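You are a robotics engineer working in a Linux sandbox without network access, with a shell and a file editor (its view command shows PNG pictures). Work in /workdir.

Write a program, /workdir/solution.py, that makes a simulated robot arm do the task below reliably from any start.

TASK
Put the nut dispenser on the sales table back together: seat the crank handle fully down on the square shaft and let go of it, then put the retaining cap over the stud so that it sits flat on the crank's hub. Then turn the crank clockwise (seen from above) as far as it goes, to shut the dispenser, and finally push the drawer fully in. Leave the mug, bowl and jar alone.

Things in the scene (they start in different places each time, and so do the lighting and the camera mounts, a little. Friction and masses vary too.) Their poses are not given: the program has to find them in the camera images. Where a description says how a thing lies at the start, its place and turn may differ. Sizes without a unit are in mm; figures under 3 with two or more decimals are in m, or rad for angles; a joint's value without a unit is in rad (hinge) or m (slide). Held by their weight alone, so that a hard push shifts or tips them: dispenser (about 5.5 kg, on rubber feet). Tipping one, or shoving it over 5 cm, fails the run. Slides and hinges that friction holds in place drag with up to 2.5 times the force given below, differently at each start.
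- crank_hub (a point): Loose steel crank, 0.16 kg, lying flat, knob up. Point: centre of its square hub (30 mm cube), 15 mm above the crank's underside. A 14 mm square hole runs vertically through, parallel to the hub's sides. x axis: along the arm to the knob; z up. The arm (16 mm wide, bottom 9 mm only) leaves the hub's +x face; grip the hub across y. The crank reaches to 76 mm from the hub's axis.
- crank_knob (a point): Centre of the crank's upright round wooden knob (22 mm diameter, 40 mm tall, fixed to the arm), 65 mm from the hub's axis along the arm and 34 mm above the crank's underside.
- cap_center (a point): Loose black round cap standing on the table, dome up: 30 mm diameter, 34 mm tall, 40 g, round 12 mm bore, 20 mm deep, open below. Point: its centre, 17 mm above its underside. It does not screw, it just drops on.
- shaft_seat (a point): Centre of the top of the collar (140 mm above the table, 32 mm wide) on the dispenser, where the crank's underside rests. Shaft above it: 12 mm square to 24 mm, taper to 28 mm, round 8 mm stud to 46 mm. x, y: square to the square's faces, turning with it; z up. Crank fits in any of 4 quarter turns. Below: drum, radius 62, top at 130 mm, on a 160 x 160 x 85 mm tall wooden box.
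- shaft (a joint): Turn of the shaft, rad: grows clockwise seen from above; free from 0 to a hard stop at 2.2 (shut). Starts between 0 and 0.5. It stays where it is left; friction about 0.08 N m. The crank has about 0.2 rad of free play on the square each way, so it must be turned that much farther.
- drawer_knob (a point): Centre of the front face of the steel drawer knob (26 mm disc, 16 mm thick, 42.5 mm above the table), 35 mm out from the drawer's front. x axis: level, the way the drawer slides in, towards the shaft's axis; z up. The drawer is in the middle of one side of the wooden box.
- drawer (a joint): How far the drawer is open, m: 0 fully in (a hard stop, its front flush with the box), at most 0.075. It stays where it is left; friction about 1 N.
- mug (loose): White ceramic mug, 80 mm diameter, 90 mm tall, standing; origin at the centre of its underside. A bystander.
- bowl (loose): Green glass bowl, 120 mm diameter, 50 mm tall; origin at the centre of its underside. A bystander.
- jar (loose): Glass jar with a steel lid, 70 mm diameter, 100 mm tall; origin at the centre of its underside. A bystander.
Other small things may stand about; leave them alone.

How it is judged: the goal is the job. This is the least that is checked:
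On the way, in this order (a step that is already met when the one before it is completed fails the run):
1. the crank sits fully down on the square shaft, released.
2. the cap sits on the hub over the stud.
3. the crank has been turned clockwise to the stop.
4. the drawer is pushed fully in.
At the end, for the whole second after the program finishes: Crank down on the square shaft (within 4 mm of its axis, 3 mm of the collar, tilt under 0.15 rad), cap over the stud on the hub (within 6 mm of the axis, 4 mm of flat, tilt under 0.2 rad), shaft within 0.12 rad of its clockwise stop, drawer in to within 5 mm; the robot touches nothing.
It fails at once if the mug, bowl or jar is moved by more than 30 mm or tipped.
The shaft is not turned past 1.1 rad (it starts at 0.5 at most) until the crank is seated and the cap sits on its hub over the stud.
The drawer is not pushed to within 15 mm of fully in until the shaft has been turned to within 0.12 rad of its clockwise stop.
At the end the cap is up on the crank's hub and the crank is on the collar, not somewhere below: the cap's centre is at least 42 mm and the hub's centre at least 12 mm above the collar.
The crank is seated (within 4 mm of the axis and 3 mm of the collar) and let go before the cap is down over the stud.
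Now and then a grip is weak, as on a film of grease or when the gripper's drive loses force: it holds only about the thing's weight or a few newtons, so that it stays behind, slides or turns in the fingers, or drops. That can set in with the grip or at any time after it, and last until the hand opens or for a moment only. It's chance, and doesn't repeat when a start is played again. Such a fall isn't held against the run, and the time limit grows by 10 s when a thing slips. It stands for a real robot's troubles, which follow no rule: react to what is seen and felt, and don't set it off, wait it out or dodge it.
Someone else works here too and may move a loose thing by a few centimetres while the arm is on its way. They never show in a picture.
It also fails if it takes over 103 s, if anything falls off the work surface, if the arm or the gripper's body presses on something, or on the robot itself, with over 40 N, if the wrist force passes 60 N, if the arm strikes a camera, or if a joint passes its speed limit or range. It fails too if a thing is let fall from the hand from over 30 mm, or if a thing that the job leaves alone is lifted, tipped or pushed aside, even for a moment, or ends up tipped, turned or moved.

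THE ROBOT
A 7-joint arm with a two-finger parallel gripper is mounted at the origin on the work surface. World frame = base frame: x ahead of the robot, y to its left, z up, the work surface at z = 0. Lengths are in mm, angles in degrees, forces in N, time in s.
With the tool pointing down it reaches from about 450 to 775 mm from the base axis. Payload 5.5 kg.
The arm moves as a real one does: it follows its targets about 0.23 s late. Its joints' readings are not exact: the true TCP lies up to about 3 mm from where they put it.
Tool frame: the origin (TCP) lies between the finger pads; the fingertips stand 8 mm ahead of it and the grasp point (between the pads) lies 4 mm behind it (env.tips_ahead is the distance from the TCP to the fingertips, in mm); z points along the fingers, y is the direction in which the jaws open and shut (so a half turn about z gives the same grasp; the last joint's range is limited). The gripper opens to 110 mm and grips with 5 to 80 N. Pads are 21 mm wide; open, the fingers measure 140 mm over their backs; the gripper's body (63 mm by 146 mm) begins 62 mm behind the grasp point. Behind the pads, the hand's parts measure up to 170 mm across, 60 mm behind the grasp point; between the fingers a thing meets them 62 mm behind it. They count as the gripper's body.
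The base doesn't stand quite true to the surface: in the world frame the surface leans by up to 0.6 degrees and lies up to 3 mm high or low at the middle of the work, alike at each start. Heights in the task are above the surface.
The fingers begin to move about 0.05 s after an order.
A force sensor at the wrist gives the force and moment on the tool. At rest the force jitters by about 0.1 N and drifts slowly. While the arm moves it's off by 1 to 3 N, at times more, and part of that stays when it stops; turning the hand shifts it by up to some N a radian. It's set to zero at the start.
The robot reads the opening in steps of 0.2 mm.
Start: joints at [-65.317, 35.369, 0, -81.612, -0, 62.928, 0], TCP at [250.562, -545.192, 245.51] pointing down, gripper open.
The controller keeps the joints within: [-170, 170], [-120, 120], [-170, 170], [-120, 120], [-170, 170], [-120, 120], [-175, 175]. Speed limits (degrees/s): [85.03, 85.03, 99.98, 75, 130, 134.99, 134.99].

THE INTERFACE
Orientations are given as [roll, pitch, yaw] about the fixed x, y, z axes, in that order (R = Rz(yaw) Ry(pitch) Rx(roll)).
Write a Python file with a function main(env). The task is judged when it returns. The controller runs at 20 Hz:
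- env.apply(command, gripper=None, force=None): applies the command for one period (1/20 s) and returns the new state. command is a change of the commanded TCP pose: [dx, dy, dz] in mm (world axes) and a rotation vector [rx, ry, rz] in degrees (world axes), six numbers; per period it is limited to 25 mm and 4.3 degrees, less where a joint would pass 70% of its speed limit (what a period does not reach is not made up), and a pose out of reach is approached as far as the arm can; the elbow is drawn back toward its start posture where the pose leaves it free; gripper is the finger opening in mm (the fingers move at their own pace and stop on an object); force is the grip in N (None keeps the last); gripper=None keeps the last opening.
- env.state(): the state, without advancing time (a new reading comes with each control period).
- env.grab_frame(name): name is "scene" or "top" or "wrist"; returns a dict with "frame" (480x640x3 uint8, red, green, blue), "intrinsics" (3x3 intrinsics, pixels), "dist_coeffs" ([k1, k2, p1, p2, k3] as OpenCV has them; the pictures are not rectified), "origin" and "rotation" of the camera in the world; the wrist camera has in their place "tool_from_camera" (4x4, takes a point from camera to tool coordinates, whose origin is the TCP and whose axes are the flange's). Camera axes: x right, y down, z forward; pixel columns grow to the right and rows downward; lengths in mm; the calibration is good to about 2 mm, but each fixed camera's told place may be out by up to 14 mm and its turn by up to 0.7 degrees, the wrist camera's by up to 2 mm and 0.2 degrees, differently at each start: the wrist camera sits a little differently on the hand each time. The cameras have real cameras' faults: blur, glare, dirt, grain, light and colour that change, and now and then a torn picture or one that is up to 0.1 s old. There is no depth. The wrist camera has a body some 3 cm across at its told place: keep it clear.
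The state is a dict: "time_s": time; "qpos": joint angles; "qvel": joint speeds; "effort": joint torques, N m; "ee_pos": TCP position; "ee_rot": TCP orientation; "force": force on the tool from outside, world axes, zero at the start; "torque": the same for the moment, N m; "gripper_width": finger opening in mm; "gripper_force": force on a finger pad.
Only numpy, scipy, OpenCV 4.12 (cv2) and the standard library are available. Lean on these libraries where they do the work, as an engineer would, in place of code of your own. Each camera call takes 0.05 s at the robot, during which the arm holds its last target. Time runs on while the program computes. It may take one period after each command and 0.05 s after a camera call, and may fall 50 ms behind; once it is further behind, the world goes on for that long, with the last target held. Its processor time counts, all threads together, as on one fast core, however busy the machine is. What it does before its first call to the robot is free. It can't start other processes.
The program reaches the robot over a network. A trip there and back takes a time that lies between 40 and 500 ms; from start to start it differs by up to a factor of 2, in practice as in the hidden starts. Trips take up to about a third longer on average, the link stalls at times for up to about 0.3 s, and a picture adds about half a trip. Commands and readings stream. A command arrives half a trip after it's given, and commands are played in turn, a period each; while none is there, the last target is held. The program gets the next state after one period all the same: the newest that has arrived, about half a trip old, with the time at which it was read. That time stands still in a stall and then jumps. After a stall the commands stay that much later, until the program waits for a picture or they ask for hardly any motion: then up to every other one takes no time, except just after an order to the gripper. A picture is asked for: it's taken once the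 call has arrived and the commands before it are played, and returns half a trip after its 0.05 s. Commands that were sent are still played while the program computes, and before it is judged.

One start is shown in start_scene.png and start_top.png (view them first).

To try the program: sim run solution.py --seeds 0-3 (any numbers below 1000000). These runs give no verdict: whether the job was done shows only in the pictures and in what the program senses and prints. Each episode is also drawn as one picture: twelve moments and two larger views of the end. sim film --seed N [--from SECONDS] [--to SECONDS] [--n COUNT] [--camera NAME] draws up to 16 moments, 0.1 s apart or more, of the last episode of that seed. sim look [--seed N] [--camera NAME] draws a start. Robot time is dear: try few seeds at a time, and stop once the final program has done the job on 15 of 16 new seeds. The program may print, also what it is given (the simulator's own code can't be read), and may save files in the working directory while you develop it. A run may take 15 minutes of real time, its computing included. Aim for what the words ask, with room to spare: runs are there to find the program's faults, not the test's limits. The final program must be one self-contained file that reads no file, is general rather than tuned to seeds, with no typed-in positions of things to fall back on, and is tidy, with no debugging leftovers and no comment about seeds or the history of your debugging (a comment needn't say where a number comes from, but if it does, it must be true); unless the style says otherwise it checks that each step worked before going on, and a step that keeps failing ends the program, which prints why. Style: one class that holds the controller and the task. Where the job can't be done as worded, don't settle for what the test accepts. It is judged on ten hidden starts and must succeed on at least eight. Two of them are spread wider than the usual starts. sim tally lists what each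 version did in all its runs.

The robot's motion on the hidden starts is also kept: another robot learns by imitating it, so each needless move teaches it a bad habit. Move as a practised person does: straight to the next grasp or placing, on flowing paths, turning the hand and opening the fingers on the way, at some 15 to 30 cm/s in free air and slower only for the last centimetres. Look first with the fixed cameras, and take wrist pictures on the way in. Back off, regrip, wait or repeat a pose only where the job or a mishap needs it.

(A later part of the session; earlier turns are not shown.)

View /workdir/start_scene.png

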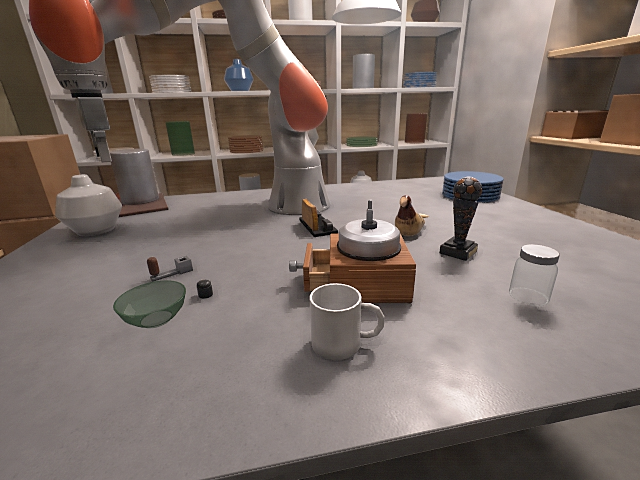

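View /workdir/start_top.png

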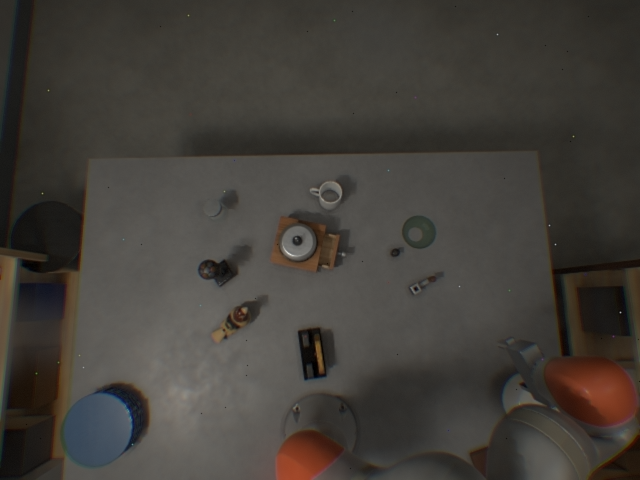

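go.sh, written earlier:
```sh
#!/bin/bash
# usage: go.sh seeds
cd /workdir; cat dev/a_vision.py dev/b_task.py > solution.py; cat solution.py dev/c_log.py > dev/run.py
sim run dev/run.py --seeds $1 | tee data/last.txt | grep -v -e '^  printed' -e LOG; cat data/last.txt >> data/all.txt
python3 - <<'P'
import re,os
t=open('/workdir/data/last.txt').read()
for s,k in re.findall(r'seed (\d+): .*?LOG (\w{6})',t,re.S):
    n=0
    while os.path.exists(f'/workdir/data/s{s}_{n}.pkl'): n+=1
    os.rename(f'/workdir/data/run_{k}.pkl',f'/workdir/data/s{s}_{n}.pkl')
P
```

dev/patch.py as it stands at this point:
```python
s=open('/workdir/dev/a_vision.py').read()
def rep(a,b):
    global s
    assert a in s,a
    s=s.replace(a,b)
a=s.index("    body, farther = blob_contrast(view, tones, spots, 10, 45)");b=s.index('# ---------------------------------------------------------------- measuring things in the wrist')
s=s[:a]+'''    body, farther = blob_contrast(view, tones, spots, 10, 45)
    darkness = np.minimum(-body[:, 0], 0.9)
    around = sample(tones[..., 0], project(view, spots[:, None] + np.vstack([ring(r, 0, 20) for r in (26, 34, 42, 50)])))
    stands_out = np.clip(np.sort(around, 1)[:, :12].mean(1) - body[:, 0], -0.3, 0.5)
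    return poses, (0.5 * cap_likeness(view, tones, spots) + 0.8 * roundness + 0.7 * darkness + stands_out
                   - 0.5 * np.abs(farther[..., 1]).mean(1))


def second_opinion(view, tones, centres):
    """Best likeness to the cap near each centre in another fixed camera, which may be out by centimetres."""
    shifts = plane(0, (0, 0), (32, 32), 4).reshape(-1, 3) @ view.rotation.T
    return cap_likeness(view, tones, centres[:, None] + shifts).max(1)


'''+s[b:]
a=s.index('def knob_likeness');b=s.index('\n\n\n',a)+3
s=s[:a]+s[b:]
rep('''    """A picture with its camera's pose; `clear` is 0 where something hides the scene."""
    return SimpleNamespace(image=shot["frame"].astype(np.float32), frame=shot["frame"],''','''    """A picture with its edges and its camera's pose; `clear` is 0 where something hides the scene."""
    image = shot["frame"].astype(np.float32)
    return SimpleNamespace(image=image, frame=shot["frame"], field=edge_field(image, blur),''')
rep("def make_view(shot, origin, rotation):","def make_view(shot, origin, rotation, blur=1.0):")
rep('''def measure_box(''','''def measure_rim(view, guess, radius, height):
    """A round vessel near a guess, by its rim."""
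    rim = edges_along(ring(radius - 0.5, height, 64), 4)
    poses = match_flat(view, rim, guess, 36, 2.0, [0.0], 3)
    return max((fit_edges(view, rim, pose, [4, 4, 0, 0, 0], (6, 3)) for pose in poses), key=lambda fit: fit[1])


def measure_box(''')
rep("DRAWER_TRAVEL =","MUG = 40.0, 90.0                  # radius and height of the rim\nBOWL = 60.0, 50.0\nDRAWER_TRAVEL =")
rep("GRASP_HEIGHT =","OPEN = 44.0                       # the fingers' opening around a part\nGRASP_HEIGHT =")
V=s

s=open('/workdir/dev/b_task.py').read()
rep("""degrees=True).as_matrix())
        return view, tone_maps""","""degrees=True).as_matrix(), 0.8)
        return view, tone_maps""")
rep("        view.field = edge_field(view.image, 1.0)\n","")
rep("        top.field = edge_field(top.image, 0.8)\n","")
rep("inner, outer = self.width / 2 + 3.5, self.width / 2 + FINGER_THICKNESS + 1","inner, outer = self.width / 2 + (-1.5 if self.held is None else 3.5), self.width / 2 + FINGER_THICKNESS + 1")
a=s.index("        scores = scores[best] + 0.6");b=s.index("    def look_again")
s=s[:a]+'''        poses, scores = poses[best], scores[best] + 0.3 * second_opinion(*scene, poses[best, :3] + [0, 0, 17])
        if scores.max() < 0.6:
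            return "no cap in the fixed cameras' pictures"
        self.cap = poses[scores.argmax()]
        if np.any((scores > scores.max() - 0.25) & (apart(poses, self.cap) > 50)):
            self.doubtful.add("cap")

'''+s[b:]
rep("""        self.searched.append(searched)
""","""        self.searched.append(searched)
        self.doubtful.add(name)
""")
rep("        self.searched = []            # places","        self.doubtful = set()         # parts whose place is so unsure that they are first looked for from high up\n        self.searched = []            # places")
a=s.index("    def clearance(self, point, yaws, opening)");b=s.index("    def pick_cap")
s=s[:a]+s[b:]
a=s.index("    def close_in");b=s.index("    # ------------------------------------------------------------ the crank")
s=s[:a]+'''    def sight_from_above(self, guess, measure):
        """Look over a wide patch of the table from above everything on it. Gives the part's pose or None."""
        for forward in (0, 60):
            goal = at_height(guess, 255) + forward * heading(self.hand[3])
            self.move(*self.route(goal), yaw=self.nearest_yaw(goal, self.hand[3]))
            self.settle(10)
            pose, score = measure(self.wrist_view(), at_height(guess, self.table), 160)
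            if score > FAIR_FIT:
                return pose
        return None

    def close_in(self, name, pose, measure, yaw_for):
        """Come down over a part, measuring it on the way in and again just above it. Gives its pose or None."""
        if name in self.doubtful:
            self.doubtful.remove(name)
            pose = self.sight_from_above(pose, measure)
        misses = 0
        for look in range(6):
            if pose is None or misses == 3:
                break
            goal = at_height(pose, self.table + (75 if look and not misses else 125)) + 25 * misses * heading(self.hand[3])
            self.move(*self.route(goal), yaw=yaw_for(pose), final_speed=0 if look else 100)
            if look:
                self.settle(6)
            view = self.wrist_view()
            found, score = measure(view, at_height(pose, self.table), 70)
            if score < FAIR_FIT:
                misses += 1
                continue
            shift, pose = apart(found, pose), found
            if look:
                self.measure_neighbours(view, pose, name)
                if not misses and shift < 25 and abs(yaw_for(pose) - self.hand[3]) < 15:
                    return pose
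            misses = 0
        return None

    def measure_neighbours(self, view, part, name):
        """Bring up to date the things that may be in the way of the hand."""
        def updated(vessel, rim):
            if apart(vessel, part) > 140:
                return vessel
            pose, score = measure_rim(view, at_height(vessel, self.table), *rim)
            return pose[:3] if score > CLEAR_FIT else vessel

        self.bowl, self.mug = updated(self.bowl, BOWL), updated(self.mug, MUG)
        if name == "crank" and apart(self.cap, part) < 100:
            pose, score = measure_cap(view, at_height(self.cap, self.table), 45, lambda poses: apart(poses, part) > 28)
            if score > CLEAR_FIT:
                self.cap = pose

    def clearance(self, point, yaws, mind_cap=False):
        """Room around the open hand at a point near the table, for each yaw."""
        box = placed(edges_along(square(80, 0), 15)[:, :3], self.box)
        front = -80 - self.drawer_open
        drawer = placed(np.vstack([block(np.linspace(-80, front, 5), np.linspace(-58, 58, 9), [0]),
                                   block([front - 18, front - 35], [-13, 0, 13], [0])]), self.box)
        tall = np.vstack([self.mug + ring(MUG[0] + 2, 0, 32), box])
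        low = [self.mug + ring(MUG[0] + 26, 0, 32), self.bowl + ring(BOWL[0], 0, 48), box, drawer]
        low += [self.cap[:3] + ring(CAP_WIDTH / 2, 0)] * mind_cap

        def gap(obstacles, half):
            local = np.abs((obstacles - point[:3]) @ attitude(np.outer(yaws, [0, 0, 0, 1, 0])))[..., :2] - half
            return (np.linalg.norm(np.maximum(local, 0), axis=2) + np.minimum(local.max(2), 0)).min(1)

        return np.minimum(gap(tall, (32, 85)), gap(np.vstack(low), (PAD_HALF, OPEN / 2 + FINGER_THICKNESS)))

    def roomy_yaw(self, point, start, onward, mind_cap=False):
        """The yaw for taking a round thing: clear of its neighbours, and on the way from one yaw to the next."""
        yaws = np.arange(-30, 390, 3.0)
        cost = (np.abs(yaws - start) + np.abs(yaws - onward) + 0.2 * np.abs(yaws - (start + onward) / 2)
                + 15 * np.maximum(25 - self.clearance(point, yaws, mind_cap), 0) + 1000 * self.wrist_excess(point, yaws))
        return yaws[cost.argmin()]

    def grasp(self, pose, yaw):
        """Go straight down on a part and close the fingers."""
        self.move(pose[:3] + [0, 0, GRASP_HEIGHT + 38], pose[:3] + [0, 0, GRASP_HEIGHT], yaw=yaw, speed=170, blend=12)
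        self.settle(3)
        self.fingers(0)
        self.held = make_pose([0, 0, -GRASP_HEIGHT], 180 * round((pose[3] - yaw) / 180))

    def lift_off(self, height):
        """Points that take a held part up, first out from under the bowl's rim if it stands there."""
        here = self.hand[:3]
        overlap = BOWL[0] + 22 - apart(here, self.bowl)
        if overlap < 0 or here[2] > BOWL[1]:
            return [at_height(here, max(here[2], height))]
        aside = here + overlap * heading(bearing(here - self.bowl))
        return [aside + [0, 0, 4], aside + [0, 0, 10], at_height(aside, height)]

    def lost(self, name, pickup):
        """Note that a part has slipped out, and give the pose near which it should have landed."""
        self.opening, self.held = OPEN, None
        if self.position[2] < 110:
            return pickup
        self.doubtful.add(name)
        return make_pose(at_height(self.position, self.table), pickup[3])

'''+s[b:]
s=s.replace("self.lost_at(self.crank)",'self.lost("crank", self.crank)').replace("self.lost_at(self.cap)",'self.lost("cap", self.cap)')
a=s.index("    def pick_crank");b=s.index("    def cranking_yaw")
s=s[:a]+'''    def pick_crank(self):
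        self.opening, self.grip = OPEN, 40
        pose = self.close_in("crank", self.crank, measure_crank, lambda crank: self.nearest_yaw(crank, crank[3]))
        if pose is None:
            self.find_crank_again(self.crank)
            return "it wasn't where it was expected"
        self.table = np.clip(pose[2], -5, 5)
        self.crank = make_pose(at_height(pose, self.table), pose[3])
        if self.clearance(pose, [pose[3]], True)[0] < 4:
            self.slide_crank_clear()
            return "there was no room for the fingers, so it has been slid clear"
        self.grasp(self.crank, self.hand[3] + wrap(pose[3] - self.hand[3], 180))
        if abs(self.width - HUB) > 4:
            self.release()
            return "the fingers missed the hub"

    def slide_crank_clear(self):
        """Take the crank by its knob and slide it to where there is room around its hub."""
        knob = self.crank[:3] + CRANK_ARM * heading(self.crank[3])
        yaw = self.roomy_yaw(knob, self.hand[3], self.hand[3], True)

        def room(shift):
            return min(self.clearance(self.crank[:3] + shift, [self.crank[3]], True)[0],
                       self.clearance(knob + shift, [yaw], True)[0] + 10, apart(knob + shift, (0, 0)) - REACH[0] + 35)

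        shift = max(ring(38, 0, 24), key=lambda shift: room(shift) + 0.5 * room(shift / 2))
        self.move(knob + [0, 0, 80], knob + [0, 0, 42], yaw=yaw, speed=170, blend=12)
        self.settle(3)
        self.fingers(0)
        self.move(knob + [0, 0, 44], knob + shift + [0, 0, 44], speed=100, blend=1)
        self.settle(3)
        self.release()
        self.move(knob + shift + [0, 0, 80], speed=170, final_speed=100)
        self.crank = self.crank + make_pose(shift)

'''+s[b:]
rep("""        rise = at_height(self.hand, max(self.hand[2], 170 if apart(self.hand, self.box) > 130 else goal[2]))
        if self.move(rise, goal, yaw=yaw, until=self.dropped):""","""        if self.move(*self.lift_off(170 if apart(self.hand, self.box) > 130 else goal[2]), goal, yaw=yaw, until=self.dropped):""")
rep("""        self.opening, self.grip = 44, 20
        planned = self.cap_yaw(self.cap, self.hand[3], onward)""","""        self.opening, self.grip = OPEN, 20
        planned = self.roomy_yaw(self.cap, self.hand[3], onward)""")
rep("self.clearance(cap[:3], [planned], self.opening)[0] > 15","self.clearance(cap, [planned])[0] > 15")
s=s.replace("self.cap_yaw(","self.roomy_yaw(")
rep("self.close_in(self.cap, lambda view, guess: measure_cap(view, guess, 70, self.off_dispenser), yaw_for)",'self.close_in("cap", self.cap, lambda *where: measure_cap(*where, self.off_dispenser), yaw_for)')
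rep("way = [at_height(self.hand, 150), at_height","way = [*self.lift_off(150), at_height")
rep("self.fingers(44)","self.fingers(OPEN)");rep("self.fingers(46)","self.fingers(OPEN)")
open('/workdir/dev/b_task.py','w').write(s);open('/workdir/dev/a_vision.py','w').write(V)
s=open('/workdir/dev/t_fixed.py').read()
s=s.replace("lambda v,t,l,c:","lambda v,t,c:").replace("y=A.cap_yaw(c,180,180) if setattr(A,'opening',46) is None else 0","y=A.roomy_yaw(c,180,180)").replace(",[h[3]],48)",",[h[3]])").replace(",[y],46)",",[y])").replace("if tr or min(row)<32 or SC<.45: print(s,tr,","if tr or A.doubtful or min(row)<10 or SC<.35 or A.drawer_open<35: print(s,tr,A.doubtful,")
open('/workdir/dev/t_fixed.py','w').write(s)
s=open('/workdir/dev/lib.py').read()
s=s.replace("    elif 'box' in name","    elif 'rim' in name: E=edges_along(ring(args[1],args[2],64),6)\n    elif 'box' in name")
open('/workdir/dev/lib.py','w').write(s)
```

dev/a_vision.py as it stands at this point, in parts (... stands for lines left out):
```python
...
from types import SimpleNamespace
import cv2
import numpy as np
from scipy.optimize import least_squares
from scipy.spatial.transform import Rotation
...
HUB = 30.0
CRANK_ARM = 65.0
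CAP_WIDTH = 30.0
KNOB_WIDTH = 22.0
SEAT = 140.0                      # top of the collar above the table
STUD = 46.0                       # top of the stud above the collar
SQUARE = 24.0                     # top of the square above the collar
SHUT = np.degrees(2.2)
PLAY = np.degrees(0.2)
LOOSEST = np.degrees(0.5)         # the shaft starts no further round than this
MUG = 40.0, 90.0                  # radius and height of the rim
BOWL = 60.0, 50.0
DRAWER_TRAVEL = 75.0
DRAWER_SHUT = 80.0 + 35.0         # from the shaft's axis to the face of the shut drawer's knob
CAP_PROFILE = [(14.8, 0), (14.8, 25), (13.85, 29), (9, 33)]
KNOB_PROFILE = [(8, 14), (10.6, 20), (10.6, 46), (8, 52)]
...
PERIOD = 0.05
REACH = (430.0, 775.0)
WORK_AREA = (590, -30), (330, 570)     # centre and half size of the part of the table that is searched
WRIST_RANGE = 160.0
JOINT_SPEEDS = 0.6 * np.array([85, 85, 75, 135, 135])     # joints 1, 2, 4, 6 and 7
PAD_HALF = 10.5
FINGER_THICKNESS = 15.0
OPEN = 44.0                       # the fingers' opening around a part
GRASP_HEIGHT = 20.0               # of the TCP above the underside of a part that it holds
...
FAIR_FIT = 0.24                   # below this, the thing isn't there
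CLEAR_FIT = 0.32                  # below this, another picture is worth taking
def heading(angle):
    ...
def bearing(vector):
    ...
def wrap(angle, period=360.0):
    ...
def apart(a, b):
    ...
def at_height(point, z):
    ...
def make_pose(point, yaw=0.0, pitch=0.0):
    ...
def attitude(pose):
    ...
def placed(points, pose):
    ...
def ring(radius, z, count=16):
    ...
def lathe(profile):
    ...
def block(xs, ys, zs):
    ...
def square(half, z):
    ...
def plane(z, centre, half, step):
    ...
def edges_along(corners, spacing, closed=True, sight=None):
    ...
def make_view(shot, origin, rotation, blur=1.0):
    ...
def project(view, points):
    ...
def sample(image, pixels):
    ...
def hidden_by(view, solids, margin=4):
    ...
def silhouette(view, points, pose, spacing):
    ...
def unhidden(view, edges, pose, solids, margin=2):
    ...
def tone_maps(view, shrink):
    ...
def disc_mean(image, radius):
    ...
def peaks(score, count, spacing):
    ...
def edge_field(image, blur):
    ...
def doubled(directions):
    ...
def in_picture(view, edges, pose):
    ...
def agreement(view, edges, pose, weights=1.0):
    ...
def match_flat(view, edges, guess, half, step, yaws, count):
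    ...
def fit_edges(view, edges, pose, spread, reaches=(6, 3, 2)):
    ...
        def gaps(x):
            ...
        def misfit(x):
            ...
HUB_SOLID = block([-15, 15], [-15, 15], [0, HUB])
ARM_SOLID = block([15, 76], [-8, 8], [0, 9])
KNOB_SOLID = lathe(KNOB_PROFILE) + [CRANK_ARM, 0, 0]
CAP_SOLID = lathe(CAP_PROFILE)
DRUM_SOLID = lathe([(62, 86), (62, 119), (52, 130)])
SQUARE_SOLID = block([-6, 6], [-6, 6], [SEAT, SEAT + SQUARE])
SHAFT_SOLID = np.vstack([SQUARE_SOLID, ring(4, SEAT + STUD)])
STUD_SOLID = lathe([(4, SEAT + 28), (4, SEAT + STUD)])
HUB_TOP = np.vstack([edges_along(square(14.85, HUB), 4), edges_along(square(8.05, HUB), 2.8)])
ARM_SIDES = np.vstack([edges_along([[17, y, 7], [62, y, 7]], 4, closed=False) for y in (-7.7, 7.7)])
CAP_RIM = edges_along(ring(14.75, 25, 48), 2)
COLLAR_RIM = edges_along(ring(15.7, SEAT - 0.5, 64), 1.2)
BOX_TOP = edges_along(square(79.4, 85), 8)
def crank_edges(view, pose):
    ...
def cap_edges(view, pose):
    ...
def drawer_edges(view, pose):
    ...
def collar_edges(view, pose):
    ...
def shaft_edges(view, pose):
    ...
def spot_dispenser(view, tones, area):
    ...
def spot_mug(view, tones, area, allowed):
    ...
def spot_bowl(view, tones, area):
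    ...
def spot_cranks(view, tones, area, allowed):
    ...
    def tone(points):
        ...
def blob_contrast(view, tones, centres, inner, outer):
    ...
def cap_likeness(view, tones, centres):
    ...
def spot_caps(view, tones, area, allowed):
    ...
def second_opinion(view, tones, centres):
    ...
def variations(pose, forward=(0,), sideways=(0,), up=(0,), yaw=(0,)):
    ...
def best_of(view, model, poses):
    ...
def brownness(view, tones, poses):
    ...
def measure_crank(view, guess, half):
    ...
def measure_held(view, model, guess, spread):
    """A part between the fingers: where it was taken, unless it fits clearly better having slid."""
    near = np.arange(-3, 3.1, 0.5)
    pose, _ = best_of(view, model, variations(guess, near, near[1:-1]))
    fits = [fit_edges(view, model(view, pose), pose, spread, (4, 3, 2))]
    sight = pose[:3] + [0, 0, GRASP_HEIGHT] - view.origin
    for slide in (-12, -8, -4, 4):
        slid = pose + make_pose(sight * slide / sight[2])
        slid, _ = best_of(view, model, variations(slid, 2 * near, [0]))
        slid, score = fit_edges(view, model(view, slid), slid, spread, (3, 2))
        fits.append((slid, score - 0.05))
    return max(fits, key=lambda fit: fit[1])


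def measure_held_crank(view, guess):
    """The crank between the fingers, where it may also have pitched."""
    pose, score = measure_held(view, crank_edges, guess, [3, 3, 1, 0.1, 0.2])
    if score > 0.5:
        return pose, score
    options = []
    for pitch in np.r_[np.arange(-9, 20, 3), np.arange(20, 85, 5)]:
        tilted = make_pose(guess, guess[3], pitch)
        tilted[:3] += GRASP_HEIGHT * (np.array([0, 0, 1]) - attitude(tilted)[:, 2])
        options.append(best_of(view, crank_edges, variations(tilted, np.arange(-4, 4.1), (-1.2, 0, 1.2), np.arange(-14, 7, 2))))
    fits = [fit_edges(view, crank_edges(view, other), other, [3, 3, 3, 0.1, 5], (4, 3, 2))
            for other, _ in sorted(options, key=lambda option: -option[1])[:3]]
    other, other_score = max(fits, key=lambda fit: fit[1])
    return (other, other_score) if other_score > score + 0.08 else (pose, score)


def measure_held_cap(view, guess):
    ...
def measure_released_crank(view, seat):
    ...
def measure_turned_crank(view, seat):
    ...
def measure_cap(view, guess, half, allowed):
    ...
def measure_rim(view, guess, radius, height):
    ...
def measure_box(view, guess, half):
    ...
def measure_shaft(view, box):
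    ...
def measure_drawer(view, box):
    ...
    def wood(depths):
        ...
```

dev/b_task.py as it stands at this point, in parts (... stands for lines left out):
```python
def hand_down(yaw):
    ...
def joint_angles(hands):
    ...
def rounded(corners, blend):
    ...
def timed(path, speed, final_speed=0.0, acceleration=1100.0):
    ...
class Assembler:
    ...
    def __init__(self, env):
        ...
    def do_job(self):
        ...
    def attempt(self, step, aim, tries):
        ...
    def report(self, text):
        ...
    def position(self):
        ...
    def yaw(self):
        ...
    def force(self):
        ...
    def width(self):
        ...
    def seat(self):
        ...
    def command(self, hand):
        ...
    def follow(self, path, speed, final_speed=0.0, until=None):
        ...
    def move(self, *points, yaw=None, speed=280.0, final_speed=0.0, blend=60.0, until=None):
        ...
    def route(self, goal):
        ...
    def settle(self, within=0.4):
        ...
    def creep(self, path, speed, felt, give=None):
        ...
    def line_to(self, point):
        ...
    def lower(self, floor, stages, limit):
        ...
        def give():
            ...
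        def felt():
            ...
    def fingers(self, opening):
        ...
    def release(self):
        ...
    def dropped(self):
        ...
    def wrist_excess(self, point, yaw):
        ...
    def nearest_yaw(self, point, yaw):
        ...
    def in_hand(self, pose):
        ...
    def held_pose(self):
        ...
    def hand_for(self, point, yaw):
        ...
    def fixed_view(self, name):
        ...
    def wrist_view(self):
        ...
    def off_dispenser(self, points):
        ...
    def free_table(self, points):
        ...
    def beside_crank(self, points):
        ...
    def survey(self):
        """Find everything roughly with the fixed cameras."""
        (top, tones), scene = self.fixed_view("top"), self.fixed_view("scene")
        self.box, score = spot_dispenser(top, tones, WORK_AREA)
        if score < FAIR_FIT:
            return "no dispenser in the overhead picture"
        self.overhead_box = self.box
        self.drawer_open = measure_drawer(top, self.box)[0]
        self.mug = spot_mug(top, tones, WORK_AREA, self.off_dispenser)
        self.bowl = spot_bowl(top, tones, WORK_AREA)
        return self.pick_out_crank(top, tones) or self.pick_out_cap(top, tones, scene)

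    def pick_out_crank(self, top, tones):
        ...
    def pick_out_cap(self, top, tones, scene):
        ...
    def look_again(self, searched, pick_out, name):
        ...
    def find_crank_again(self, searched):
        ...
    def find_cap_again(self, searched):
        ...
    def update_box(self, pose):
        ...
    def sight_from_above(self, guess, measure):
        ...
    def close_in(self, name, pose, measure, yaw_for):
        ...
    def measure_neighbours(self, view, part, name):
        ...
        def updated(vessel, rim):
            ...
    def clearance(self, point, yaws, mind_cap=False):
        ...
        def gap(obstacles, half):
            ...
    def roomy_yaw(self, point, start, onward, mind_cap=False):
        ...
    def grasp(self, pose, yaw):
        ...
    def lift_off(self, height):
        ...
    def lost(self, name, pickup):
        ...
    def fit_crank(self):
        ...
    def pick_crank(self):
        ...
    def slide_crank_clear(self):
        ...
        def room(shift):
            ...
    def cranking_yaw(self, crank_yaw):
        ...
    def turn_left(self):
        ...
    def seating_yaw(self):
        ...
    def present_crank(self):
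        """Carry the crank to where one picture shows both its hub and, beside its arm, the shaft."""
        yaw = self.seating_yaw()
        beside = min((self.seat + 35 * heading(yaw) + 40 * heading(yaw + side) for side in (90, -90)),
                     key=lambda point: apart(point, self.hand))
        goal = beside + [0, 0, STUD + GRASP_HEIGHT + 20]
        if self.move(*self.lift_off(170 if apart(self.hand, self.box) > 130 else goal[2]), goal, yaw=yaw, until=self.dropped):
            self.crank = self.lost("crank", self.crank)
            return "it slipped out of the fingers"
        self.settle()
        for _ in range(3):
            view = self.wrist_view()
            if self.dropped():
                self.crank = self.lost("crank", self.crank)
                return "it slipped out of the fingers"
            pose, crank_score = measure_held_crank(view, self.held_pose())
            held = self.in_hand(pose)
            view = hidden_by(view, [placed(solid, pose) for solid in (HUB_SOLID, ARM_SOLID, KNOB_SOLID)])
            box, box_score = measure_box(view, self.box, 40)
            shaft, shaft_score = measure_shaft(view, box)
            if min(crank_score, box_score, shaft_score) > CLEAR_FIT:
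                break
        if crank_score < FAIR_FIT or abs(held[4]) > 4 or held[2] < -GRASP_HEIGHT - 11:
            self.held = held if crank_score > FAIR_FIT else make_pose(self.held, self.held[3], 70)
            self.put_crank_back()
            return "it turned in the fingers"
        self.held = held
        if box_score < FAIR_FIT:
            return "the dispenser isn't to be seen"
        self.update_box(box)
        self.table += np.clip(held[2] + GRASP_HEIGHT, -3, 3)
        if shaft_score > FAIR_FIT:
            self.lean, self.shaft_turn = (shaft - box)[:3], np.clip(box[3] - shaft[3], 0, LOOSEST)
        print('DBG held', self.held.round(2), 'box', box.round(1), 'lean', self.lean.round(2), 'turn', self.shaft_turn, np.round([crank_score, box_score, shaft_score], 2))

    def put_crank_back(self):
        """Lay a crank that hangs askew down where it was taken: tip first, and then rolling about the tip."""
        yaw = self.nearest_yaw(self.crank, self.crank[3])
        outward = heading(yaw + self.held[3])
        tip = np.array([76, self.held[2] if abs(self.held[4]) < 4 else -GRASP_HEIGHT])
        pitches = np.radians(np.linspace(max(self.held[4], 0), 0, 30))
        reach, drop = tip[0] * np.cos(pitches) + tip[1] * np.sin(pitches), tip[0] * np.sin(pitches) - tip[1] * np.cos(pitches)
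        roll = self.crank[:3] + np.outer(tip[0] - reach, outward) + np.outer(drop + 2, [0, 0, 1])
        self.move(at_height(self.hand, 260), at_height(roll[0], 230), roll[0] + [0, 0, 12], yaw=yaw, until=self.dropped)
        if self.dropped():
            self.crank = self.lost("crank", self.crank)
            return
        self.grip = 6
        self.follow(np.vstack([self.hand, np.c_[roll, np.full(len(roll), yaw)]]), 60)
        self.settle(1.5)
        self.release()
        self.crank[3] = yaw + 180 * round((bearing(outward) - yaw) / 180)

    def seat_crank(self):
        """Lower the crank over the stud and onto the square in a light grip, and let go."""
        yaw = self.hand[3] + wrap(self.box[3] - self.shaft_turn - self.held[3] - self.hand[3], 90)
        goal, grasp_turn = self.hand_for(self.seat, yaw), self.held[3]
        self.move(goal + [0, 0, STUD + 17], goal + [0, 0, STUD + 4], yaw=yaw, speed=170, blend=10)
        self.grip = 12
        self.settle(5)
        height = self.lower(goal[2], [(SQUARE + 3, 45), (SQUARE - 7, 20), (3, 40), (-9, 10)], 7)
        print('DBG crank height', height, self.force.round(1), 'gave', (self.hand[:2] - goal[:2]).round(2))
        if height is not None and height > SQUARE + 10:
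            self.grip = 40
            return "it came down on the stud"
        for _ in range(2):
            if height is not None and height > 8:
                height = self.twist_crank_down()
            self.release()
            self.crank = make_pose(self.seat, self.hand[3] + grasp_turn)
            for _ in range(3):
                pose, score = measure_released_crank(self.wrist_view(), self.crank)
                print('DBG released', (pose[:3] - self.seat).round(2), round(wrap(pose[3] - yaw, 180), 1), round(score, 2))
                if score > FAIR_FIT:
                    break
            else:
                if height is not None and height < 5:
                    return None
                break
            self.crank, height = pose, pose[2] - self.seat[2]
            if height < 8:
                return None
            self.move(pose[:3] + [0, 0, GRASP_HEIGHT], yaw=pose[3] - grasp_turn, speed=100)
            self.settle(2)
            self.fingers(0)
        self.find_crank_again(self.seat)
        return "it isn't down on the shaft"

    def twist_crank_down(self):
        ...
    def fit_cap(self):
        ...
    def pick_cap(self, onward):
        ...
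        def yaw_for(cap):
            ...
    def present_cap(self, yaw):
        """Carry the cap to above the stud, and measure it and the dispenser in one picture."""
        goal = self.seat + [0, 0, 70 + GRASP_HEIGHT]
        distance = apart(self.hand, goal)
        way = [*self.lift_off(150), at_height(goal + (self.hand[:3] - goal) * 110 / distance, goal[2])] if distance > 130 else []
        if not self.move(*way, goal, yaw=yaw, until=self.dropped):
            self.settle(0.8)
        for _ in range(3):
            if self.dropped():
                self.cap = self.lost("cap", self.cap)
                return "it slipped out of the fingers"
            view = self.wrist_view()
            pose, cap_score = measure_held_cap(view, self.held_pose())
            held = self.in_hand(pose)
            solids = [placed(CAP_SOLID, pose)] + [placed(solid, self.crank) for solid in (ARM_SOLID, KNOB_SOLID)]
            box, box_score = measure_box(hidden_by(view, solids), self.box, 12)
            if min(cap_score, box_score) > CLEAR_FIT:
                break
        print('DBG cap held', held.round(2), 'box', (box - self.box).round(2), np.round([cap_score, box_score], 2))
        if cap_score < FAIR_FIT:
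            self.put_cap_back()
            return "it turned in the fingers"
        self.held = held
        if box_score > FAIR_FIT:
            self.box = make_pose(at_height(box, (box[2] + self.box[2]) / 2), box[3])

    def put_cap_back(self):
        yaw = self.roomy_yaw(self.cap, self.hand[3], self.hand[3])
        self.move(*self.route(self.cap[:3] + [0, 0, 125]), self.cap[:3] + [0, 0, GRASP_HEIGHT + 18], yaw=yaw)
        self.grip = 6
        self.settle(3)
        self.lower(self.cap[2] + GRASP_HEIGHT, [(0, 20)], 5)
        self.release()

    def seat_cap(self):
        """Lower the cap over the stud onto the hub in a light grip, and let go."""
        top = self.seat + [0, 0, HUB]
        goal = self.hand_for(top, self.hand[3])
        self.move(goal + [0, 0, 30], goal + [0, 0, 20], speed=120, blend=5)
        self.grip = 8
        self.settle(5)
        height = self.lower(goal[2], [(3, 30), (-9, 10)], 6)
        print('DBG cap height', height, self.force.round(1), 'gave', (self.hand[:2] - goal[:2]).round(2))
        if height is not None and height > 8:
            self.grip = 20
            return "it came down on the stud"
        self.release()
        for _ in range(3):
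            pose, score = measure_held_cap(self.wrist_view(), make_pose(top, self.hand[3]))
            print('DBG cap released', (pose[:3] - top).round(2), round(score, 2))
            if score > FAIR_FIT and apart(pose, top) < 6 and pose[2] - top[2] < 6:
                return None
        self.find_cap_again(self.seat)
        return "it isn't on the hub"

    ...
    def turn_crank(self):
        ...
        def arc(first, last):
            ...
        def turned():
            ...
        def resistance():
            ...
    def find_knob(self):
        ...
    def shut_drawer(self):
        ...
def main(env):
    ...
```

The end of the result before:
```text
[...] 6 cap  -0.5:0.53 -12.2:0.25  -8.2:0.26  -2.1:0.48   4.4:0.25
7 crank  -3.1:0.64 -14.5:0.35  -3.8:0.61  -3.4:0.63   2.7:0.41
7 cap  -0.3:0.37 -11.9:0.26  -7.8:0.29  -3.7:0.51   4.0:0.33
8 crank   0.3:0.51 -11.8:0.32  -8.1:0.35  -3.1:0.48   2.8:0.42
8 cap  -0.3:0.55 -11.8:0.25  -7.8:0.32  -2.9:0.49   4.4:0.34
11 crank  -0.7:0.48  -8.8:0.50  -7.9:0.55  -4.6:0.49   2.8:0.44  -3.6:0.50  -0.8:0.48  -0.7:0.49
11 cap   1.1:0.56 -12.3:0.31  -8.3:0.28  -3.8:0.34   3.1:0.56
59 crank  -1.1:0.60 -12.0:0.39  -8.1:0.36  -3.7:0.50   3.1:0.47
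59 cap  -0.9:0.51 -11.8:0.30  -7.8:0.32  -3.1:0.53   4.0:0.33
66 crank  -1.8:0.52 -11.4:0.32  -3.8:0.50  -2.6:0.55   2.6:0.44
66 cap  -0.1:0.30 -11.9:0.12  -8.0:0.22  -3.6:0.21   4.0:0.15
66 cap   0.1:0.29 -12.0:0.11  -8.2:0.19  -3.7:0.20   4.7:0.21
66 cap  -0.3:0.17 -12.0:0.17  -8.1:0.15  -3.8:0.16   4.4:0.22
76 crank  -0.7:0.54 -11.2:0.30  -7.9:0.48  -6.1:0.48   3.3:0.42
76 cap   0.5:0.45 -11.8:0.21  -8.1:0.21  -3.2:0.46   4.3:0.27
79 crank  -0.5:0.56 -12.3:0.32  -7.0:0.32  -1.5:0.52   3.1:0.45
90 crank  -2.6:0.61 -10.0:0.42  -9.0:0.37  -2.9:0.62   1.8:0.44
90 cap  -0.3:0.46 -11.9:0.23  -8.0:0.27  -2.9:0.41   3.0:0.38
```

```bash
cd /workdir; cat > dev/patch.py <<'E'
s=open('/workdir/dev/a_vision.py').read()
def rep(a,b):
    global s
    assert a in s,a
    s=s.replace(a,b)
rep("""    for slide in (-12, -8, -4, 4):""","""    for slide in (-6, -10, -14):""")
rep("""        slid, score = fit_edges(view, model(view, slid), slid, spread, (3, 2))
        fits.append((slid, score - 0.05))
    return max(fits, key=lambda fit: fit[1])""","""        fits.append(fit_edges(view, model(view, slid), slid, spread, (3, 2)))
    return fits[np.argmax([fits[0][1] + 0.12] + [score for _, score in fits[1:]])]""")
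rep("[3, 3, 1, 0.1, 0.2]","[3, 3, 1.2, 0.1, 0.2]")
rep("    if score > 0.5:\n        return pose, score\n    options","    if score > 0.55:\n        return pose, score\n    options")
V=s
s=open('/workdir/dev/b_task.py').read()
rep("else 3.5), self","else 6), self")
a=s.index("    def put_crank_back");b=s.index("    def seat_crank")
s=s[:a]+'''    def put_crank_back(self):
        """Lay a crank that hangs askew back where it was, on an arc that rolls it about its tip however it droops."""
        yaw = self.hand[3] + wrap(self.crank[3] - self.held[3] - self.hand[3])
        yaw = min((yaw, yaw - 360, yaw + 360), key=lambda option: self.wrist_excess(self.crank, option))
        tip = np.array([76, 0, -GRASP_HEIGHT])
        droops = np.outer(np.linspace(72, 0, 30), [0, 0, 0, 0, 1]) + [0, 0, 0, self.crank[3], 0]
        arc = placed([[76, 0, 3]], self.crank) - placed([tip], droops)[:, 0]
        high = self.seat[2] + STUD + 100
        if self.move(at_height(self.hand, high), at_height(arc[0], high - 40), arc[0] + [0, 0, 22], yaw=yaw,
                     final_speed=60, until=self.dropped):
            self.crank = self.lost("crank", self.crank)
            return
        self.grip = 6
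        self.follow(np.vstack([self.hand, np.c_[arc, np.full(len(arc), yaw)]]), 80)
        self.settle(2)
        self.release()

'''+s[b:]
rep("""            self.held = held if crank_score > FAIR_FIT else make_pose(self.held, self.held[3], 70)
""","")
rep("held[2] < -GRASP_HEIGHT - 11:","held[2] < -GRASP_HEIGHT - 9:")
rep('return "it turned in the fingers"\n        self.held = held\n        if box_score < FAIR','return "it has turned or slid in the fingers"\n        self.held = held\n        if box_score < FAIR')
a=s.index("        for _ in range(3):\n            if self.dropped():\n                self.cap");b=s.index("    def put_cap_back")
s=s[:a]+'''        looks = []
        while len(looks) < 3:
            view = self.wrist_view()
            if self.dropped():
                self.cap = self.lost("cap", self.cap)
                return "it slipped out of the fingers"
            pose, cap_score = measure_held_cap(view, self.held_pose())
            solids = [placed(CAP_SOLID, pose)] + [placed(solid, self.crank) for solid in (ARM_SOLID, KNOB_SOLID)]
            box, box_score = measure_box(hidden_by(view, solids), self.box, 12)
            looks.append((min(cap_score, box_score), self.in_hand(pose), box if box_score > FAIR_FIT else self.box))
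            if looks[-1][0] > CLEAR_FIT:
                break
        _, self.held, box = max(looks, key=lambda look: look[0])
        print('DBG cap held', self.held.round(2), 'box', (box - self.box).round(2), np.round([cap_score, box_score], 2))
        self.box = make_pose(at_height(box, (box[2] + self.box[2]) / 2), box[3])

'''+s[b:]
rep("""        if not self.move(*way, goal, yaw=yaw, until=self.dropped):
            self.settle(0.8)
""","""        if self.move(*way, goal, yaw=yaw, until=self.dropped):
            self.cap = self.lost("cap", self.cap)
            return "it slipped out of the fingers"
        self.settle(0.8)
""")
rep("""            self.grip = 20
            return "it came down on the stud\"""","""            self.put_cap_back()
            return "it came down on the stud\"""")
rep("""        yaw = self.roomy_yaw(self.cap, self.hand[3], self.hand[3])
""","""        self.grip = 20
        yaw = self.roomy_yaw(self.cap, self.hand[3], self.hand[3])
""")
rep("self.cap[:3] + [0, 0, GRASP_HEIGHT + 18], yaw=yaw)","self.cap[:3] + [0, 0, GRASP_HEIGHT + 20], yaw=yaw)")
rep("        self.drawer_open = measure_drawer(top, self.box)[0]\n","        opening, score = measure_drawer(top, self.box)\n        if score > 0.5 and opening > 15:\n            self.drawer_open = opening\n")
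open('/workdir/dev/b_task.py','w').write(s);open('/workdir/dev/a_vision.py','w').write(V)
E
python3 dev/patch.py && dev/go.sh 75,79,100-105
```

```text
seed 75: ran (44.23 s, 0.71 s of it while the program computed)
  peaks (forces smoothed over 0.04 s; joint_speed as a share of its limit): {'wrist_N': 25.95, 'joint_speed': 0.56}; upsets: ['crank was moved 33 mm at 1.7 s']
      8.6 s  trying to seat the crank: there was no room for the fingers, so it has been slid clear
    DBG held [-1.700e-01 -4.000e-01 -2.089e+01  1.000e-02  3.500e-01] box [659.4 178.3  -2.9  95.4   0. ] lean [-0.51  0.08  0.  ] turn 24.742970174579042 [0.58 0.85 0.53]
    DBG crank height -0.9452883107937566 [-1.3 -2.4 13.3] gave [ 0.15 -0.01]
    DBG released [-0.04 -0.63  0.35] -0.2 0.56
    DBG cap held [   0.47   -0.26  -19.46 -180.      0.  ] box [-1.03 -4.62 -0.16  0.    0.  ] [0.51 0.76]
    DBG cap height -0.7279041603512724 [-3.  -1.5 11.5] gave [-0.01 -0.03]
    DBG cap released [-0.3  -0.2  -0.67] 0.74
    DBG turned 123.6 expected 112.6 False
    DBG drawer 54.0 57.0 0.98
    DBG drawer left -0.6
     42.6 s  done
seed 79: ran (37.26 s, 0.64 s of it while the program computed)
  peaks (forces smoothed over 0.04 s; joint_speed as a share of its limit): {'wrist_N': 26.28, 'joint_speed': 0.56}; upsets: ['crank was moved 28 mm at 1.9 s']
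    DBG held [-8.700e-01 -2.000e-01 -2.013e+01 -2.000e-02 -2.000e-01] box [529.  130.5  -4.4  74.9   0. ] lean [-0.58  0.41  0.  ] turn 0.0 [0.58 0.69 0.52]
    DBG crank height 0.9500825693468187 [-5.3 -2.8 22.5] gave [-0.04 -0.28]
    DBG released [-0.52 -0.53  0.65] -0.7 0.58
    DBG cap held [   0.38    0.39  -20.61 -180.      0.  ] box [-2.37 -4.61 -1.5   0.12  0.  ] [0.55 0.74]
    DBG cap height 0.557044149711686 [-3.3 -2.  18.3] gave [ 0.32 -0.18]
    DBG cap released [ 0.18 -0.85  0.07] 0.71
    DBG turned 147.3 expected 136.7 False
    DBG drawer 38.0 43.0 1.08
    DBG drawer left -0.6
     35.8 s  done
seed 100: ran (32.98 s, 0.8 s of it while the program computed)
  peaks (forces smoothed over 0.04 s; joint_speed as a share of its limit): {'wrist_N': 24.45, 'joint_speed': 0.53}
    DBG held [ 5.800e-01  1.000e-02 -2.121e+01 -3.000e-02 -2.000e-02] box [627.5  30.5  -1.9  75.3   0. ] lean [-1.58  0.49  0.  ] turn 27.111294221332315 [0.53 0.66 0.52]
    DBG crank height 1.4259440249892066 [-4.3  0.2 20.9] gave [ 0.03 -0.01]
    DBG released [-0.48 -0.27  0.65] 1.0 0.36
    DBG cap held [   0.82    0.8   -20.49 -180.      0.  ] box [-2.6   1.6   0.28 -0.26  0.  ] [0.43 0.67]
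    DBG cap height 1.0720812504411867 [-0.5 -1.4 17.5] gave [ 0.29 -0.1 ]
    DBG cap released [ 0.16  0.47 -0.73] 0.64
    DBG turned 128.3 expected 111.7 False
    DBG drawer 54.0 55.0 1.09
    DBG drawer left 2.1
     31.6 s  done
seed 101: ran (37.53 s, 0.39 s of it while the program computed)
  peaks (forces smoothed over 0.04 s; joint_speed as a share of its limit): {'wrist_N': 23.98, 'joint_speed': 0.54}
    DBG held [ 7.6000e-01  8.4000e-01 -2.2500e+01 -1.8004e+02  5.0000e-02] box [ 6.651e+02  8.880e+01 -3.000e-01  9.260e+01  0.000e+00] lean [-1.11  0.6   0.  ] turn 8.854462439436503 [0.64 0.66 0.59]
    DBG crank height -1.235760853489552 [-2.8 -1.7 13.4] gave [0.01 0.03]
    DBG released [ 0.39 -0.03 -0.94] -0.0 0.5
    DBG cap held [   0.59    1.01  -20.22 -180.      0.  ] box [-1.58  0.51 -0.31 -0.1   0.  ] [0.56 0.65]
    DBG cap height -2.2161550390339357 [-2.4 -1.  14.9] gave [ 0.05 -0.01]
    DBG cap released [ 0.81  0.14 -0.79] 0.63
    DBG turned 141.1 expected 128.8 False
    DBG drawer 62.0 62.0 0.99
    DBG drawer left 1.2
     36.0 s  done
seed 102: ran (34.86 s, 0.69 s of it while the program computed)
  peaks (forces smoothed over 0.04 s; joint_speed as a share of its limit): {'wrist_N': 21.5, 'joint_speed': 0.56}; upsets: ['crank was moved 26 mm at 1.8 s']
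    DBG held [-6.000e-02  3.400e-01 -2.332e+01 -1.000e-02 -4.000e-02] box [616.9  89.7  -3.6  83.3   0. ] lean [-0.21  0.17  0.  ] turn 18.658650106384286 [0.5  0.83 0.59]
    DBG crank height -1.6193074072257048 [-2.6  0.1 16.4] gave [0.03 0.02]
    DBG released [ 0.86  0.61 -0.13] -0.2 0.41
    DBG cap held [   0.38    0.26  -19.65 -180.      0.  ] box [ 1.92 -0.69 -0.2   0.06  0.  ] [0.39 0.79]
    DBG cap height -1.7938002858472544 [-5.  -1.4 14.7] gave [-0.03 -0.12]
    DBG cap released [-0.69 -0.44 -0.32] 0.58
    DBG turned 131.4 expected 118.6 False
    DBG drawer 52.0 53.0 1.01
    DBG drawer left 1.3
     33.4 s  done
seed 103: ran (35.0 s, 0.88 s of it while the program computed)
  peaks (forces smoothed over 0.04 s; joint_speed as a share of its limit): {'wrist_N': 22.25, 'joint_speed': 0.56}; upsets: ['crank was moved 18 mm at 1.7 s']
    DBG held [  1.93   1.64 -23.19  -0.03   1.37] box [463.  146.2  -3.4 100.9   0. ] lean [-0.75 -0.19  0.  ] turn 27.22401157755057 [0.56 0.77 0.57]
    DBG crank height 0.7057718671036923 [-0.4 -2.6 17.4] gave [-0.59 -0.02]
    DBG released [ 1.11 -0.02  2.93] 1.5 0.48
    DBG cap held [ 1.000e-02  1.660e+00 -2.035e+01 -1.800e+02  0.000e+00] box [-0.79  0.64 -0.32  0.23  0.  ] [0.43 0.69]
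    DBG cap height -1.0676410852107665 [-1.7 -0.8 15.5] gave [0.15 0.05]
    DBG cap released [-0.1   0.18 -0.71] 0.6
    DBG turned 127.5 expected 111.6 False
    DBG drawer 42.0 40.0 1.0
    DBG drawer left 1.3
     33.6 s  done
seed 104: ran (36.52 s, 0.67 s of it while the program computed)
  peaks (forces smoothed over 0.04 s; joint_speed as a share of its limit): {'wrist_N': 22.19, 'joint_speed': 0.55}
    DBG held [-6.9000e-01 -8.0000e-02 -2.0360e+01  1.8001e+02  1.2000e-01] box [638.3 150.4  -1.4  77.8   0. ] lean [-0.66 -0.02  0.  ] turn 14.24377556339661 [0.57 0.68 0.41]
    DBG crank height 0.2637342413034389 [-5.2 -2.7 17.5] gave [-0.09 -0.19]
    DBG released [-0.08 -0.26  0.24] -0.2 0.55
    DBG cap held [ 4.500e-01  4.000e-02 -2.029e+01 -1.800e+02  0.000e+00] box [-1.33 -4.23 -0.77  0.27  0.  ] [0.44 0.75]
    DBG cap height 0.642507922149747 [-3.2  0.6 14.7] gave [0.05 0.  ]
    DBG cap released [-0.22 -0.19 -1.34] 0.66
    DBG turned 135.0 expected 122.8 False
    DBG drawer 55.0 59.0 1.19
    DBG drawer left -0.7
     35.1 s  done
seed 105: ran (37.69 s, 0.76 s of it while the program computed)
  peaks (forces smoothed over 0.04 s; joint_speed as a share of its limit): {'wrist_N': 25.02, 'joint_speed': 0.56}; upsets: ['crank was moved 29 mm at 2.3 s']
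    DBG held [-8.8000e-01  1.7500e+00 -1.9820e+01  1.8018e+02 -1.3000e-01] box [607.7 225.   -3.   90.3   0. ] lean [-1.45 -0.12  0.  ] turn 10.034664485874089 [0.64 0.82 0.64]
    DBG crank height 1.080400762311399 [-3.8 -3.7 21.5] gave [ 0.84 -0.52]
    DBG released [ 0.61 -0.5   0.65] -0.4 0.57
    DBG cap held [   0.45    2.43  -20.55 -180.      0.  ] box [ 4.41 -2.17  1.17 -0.51  0.  ] [0.49 0.83]
    DBG cap height -0.3700825580491198 [-2.  -3.5 12.2] gave [ 0.07 -0.12]
    DBG cap released [-0.19 -0.44 -0.49] 0.66
    DBG turned 139.5 expected 127.4 False
    DBG drawer 45.0 47.0 1.12
    DBG drawer left 1.3
     36.3 s  done
seed 75 drawn, picture: /workdir/pics/film_60_75.png
seed 79 drawn, picture: /workdir/pics/film_60_79.png
seed 100 drawn, picture: /workdir/pics/film_60_100.png
seed 101 drawn, picture: /workdir/pics/film_60_101.png
seed 102 drawn, picture: /workdir/pics/film_60_102.png
seed 103 drawn, picture: /workdir/pics/film_60_103.png
seed 104 drawn, picture: /workdir/pics/film_60_104.png
seed 105 drawn, picture: /workdir/pics/film_60_105.png
8 run
```

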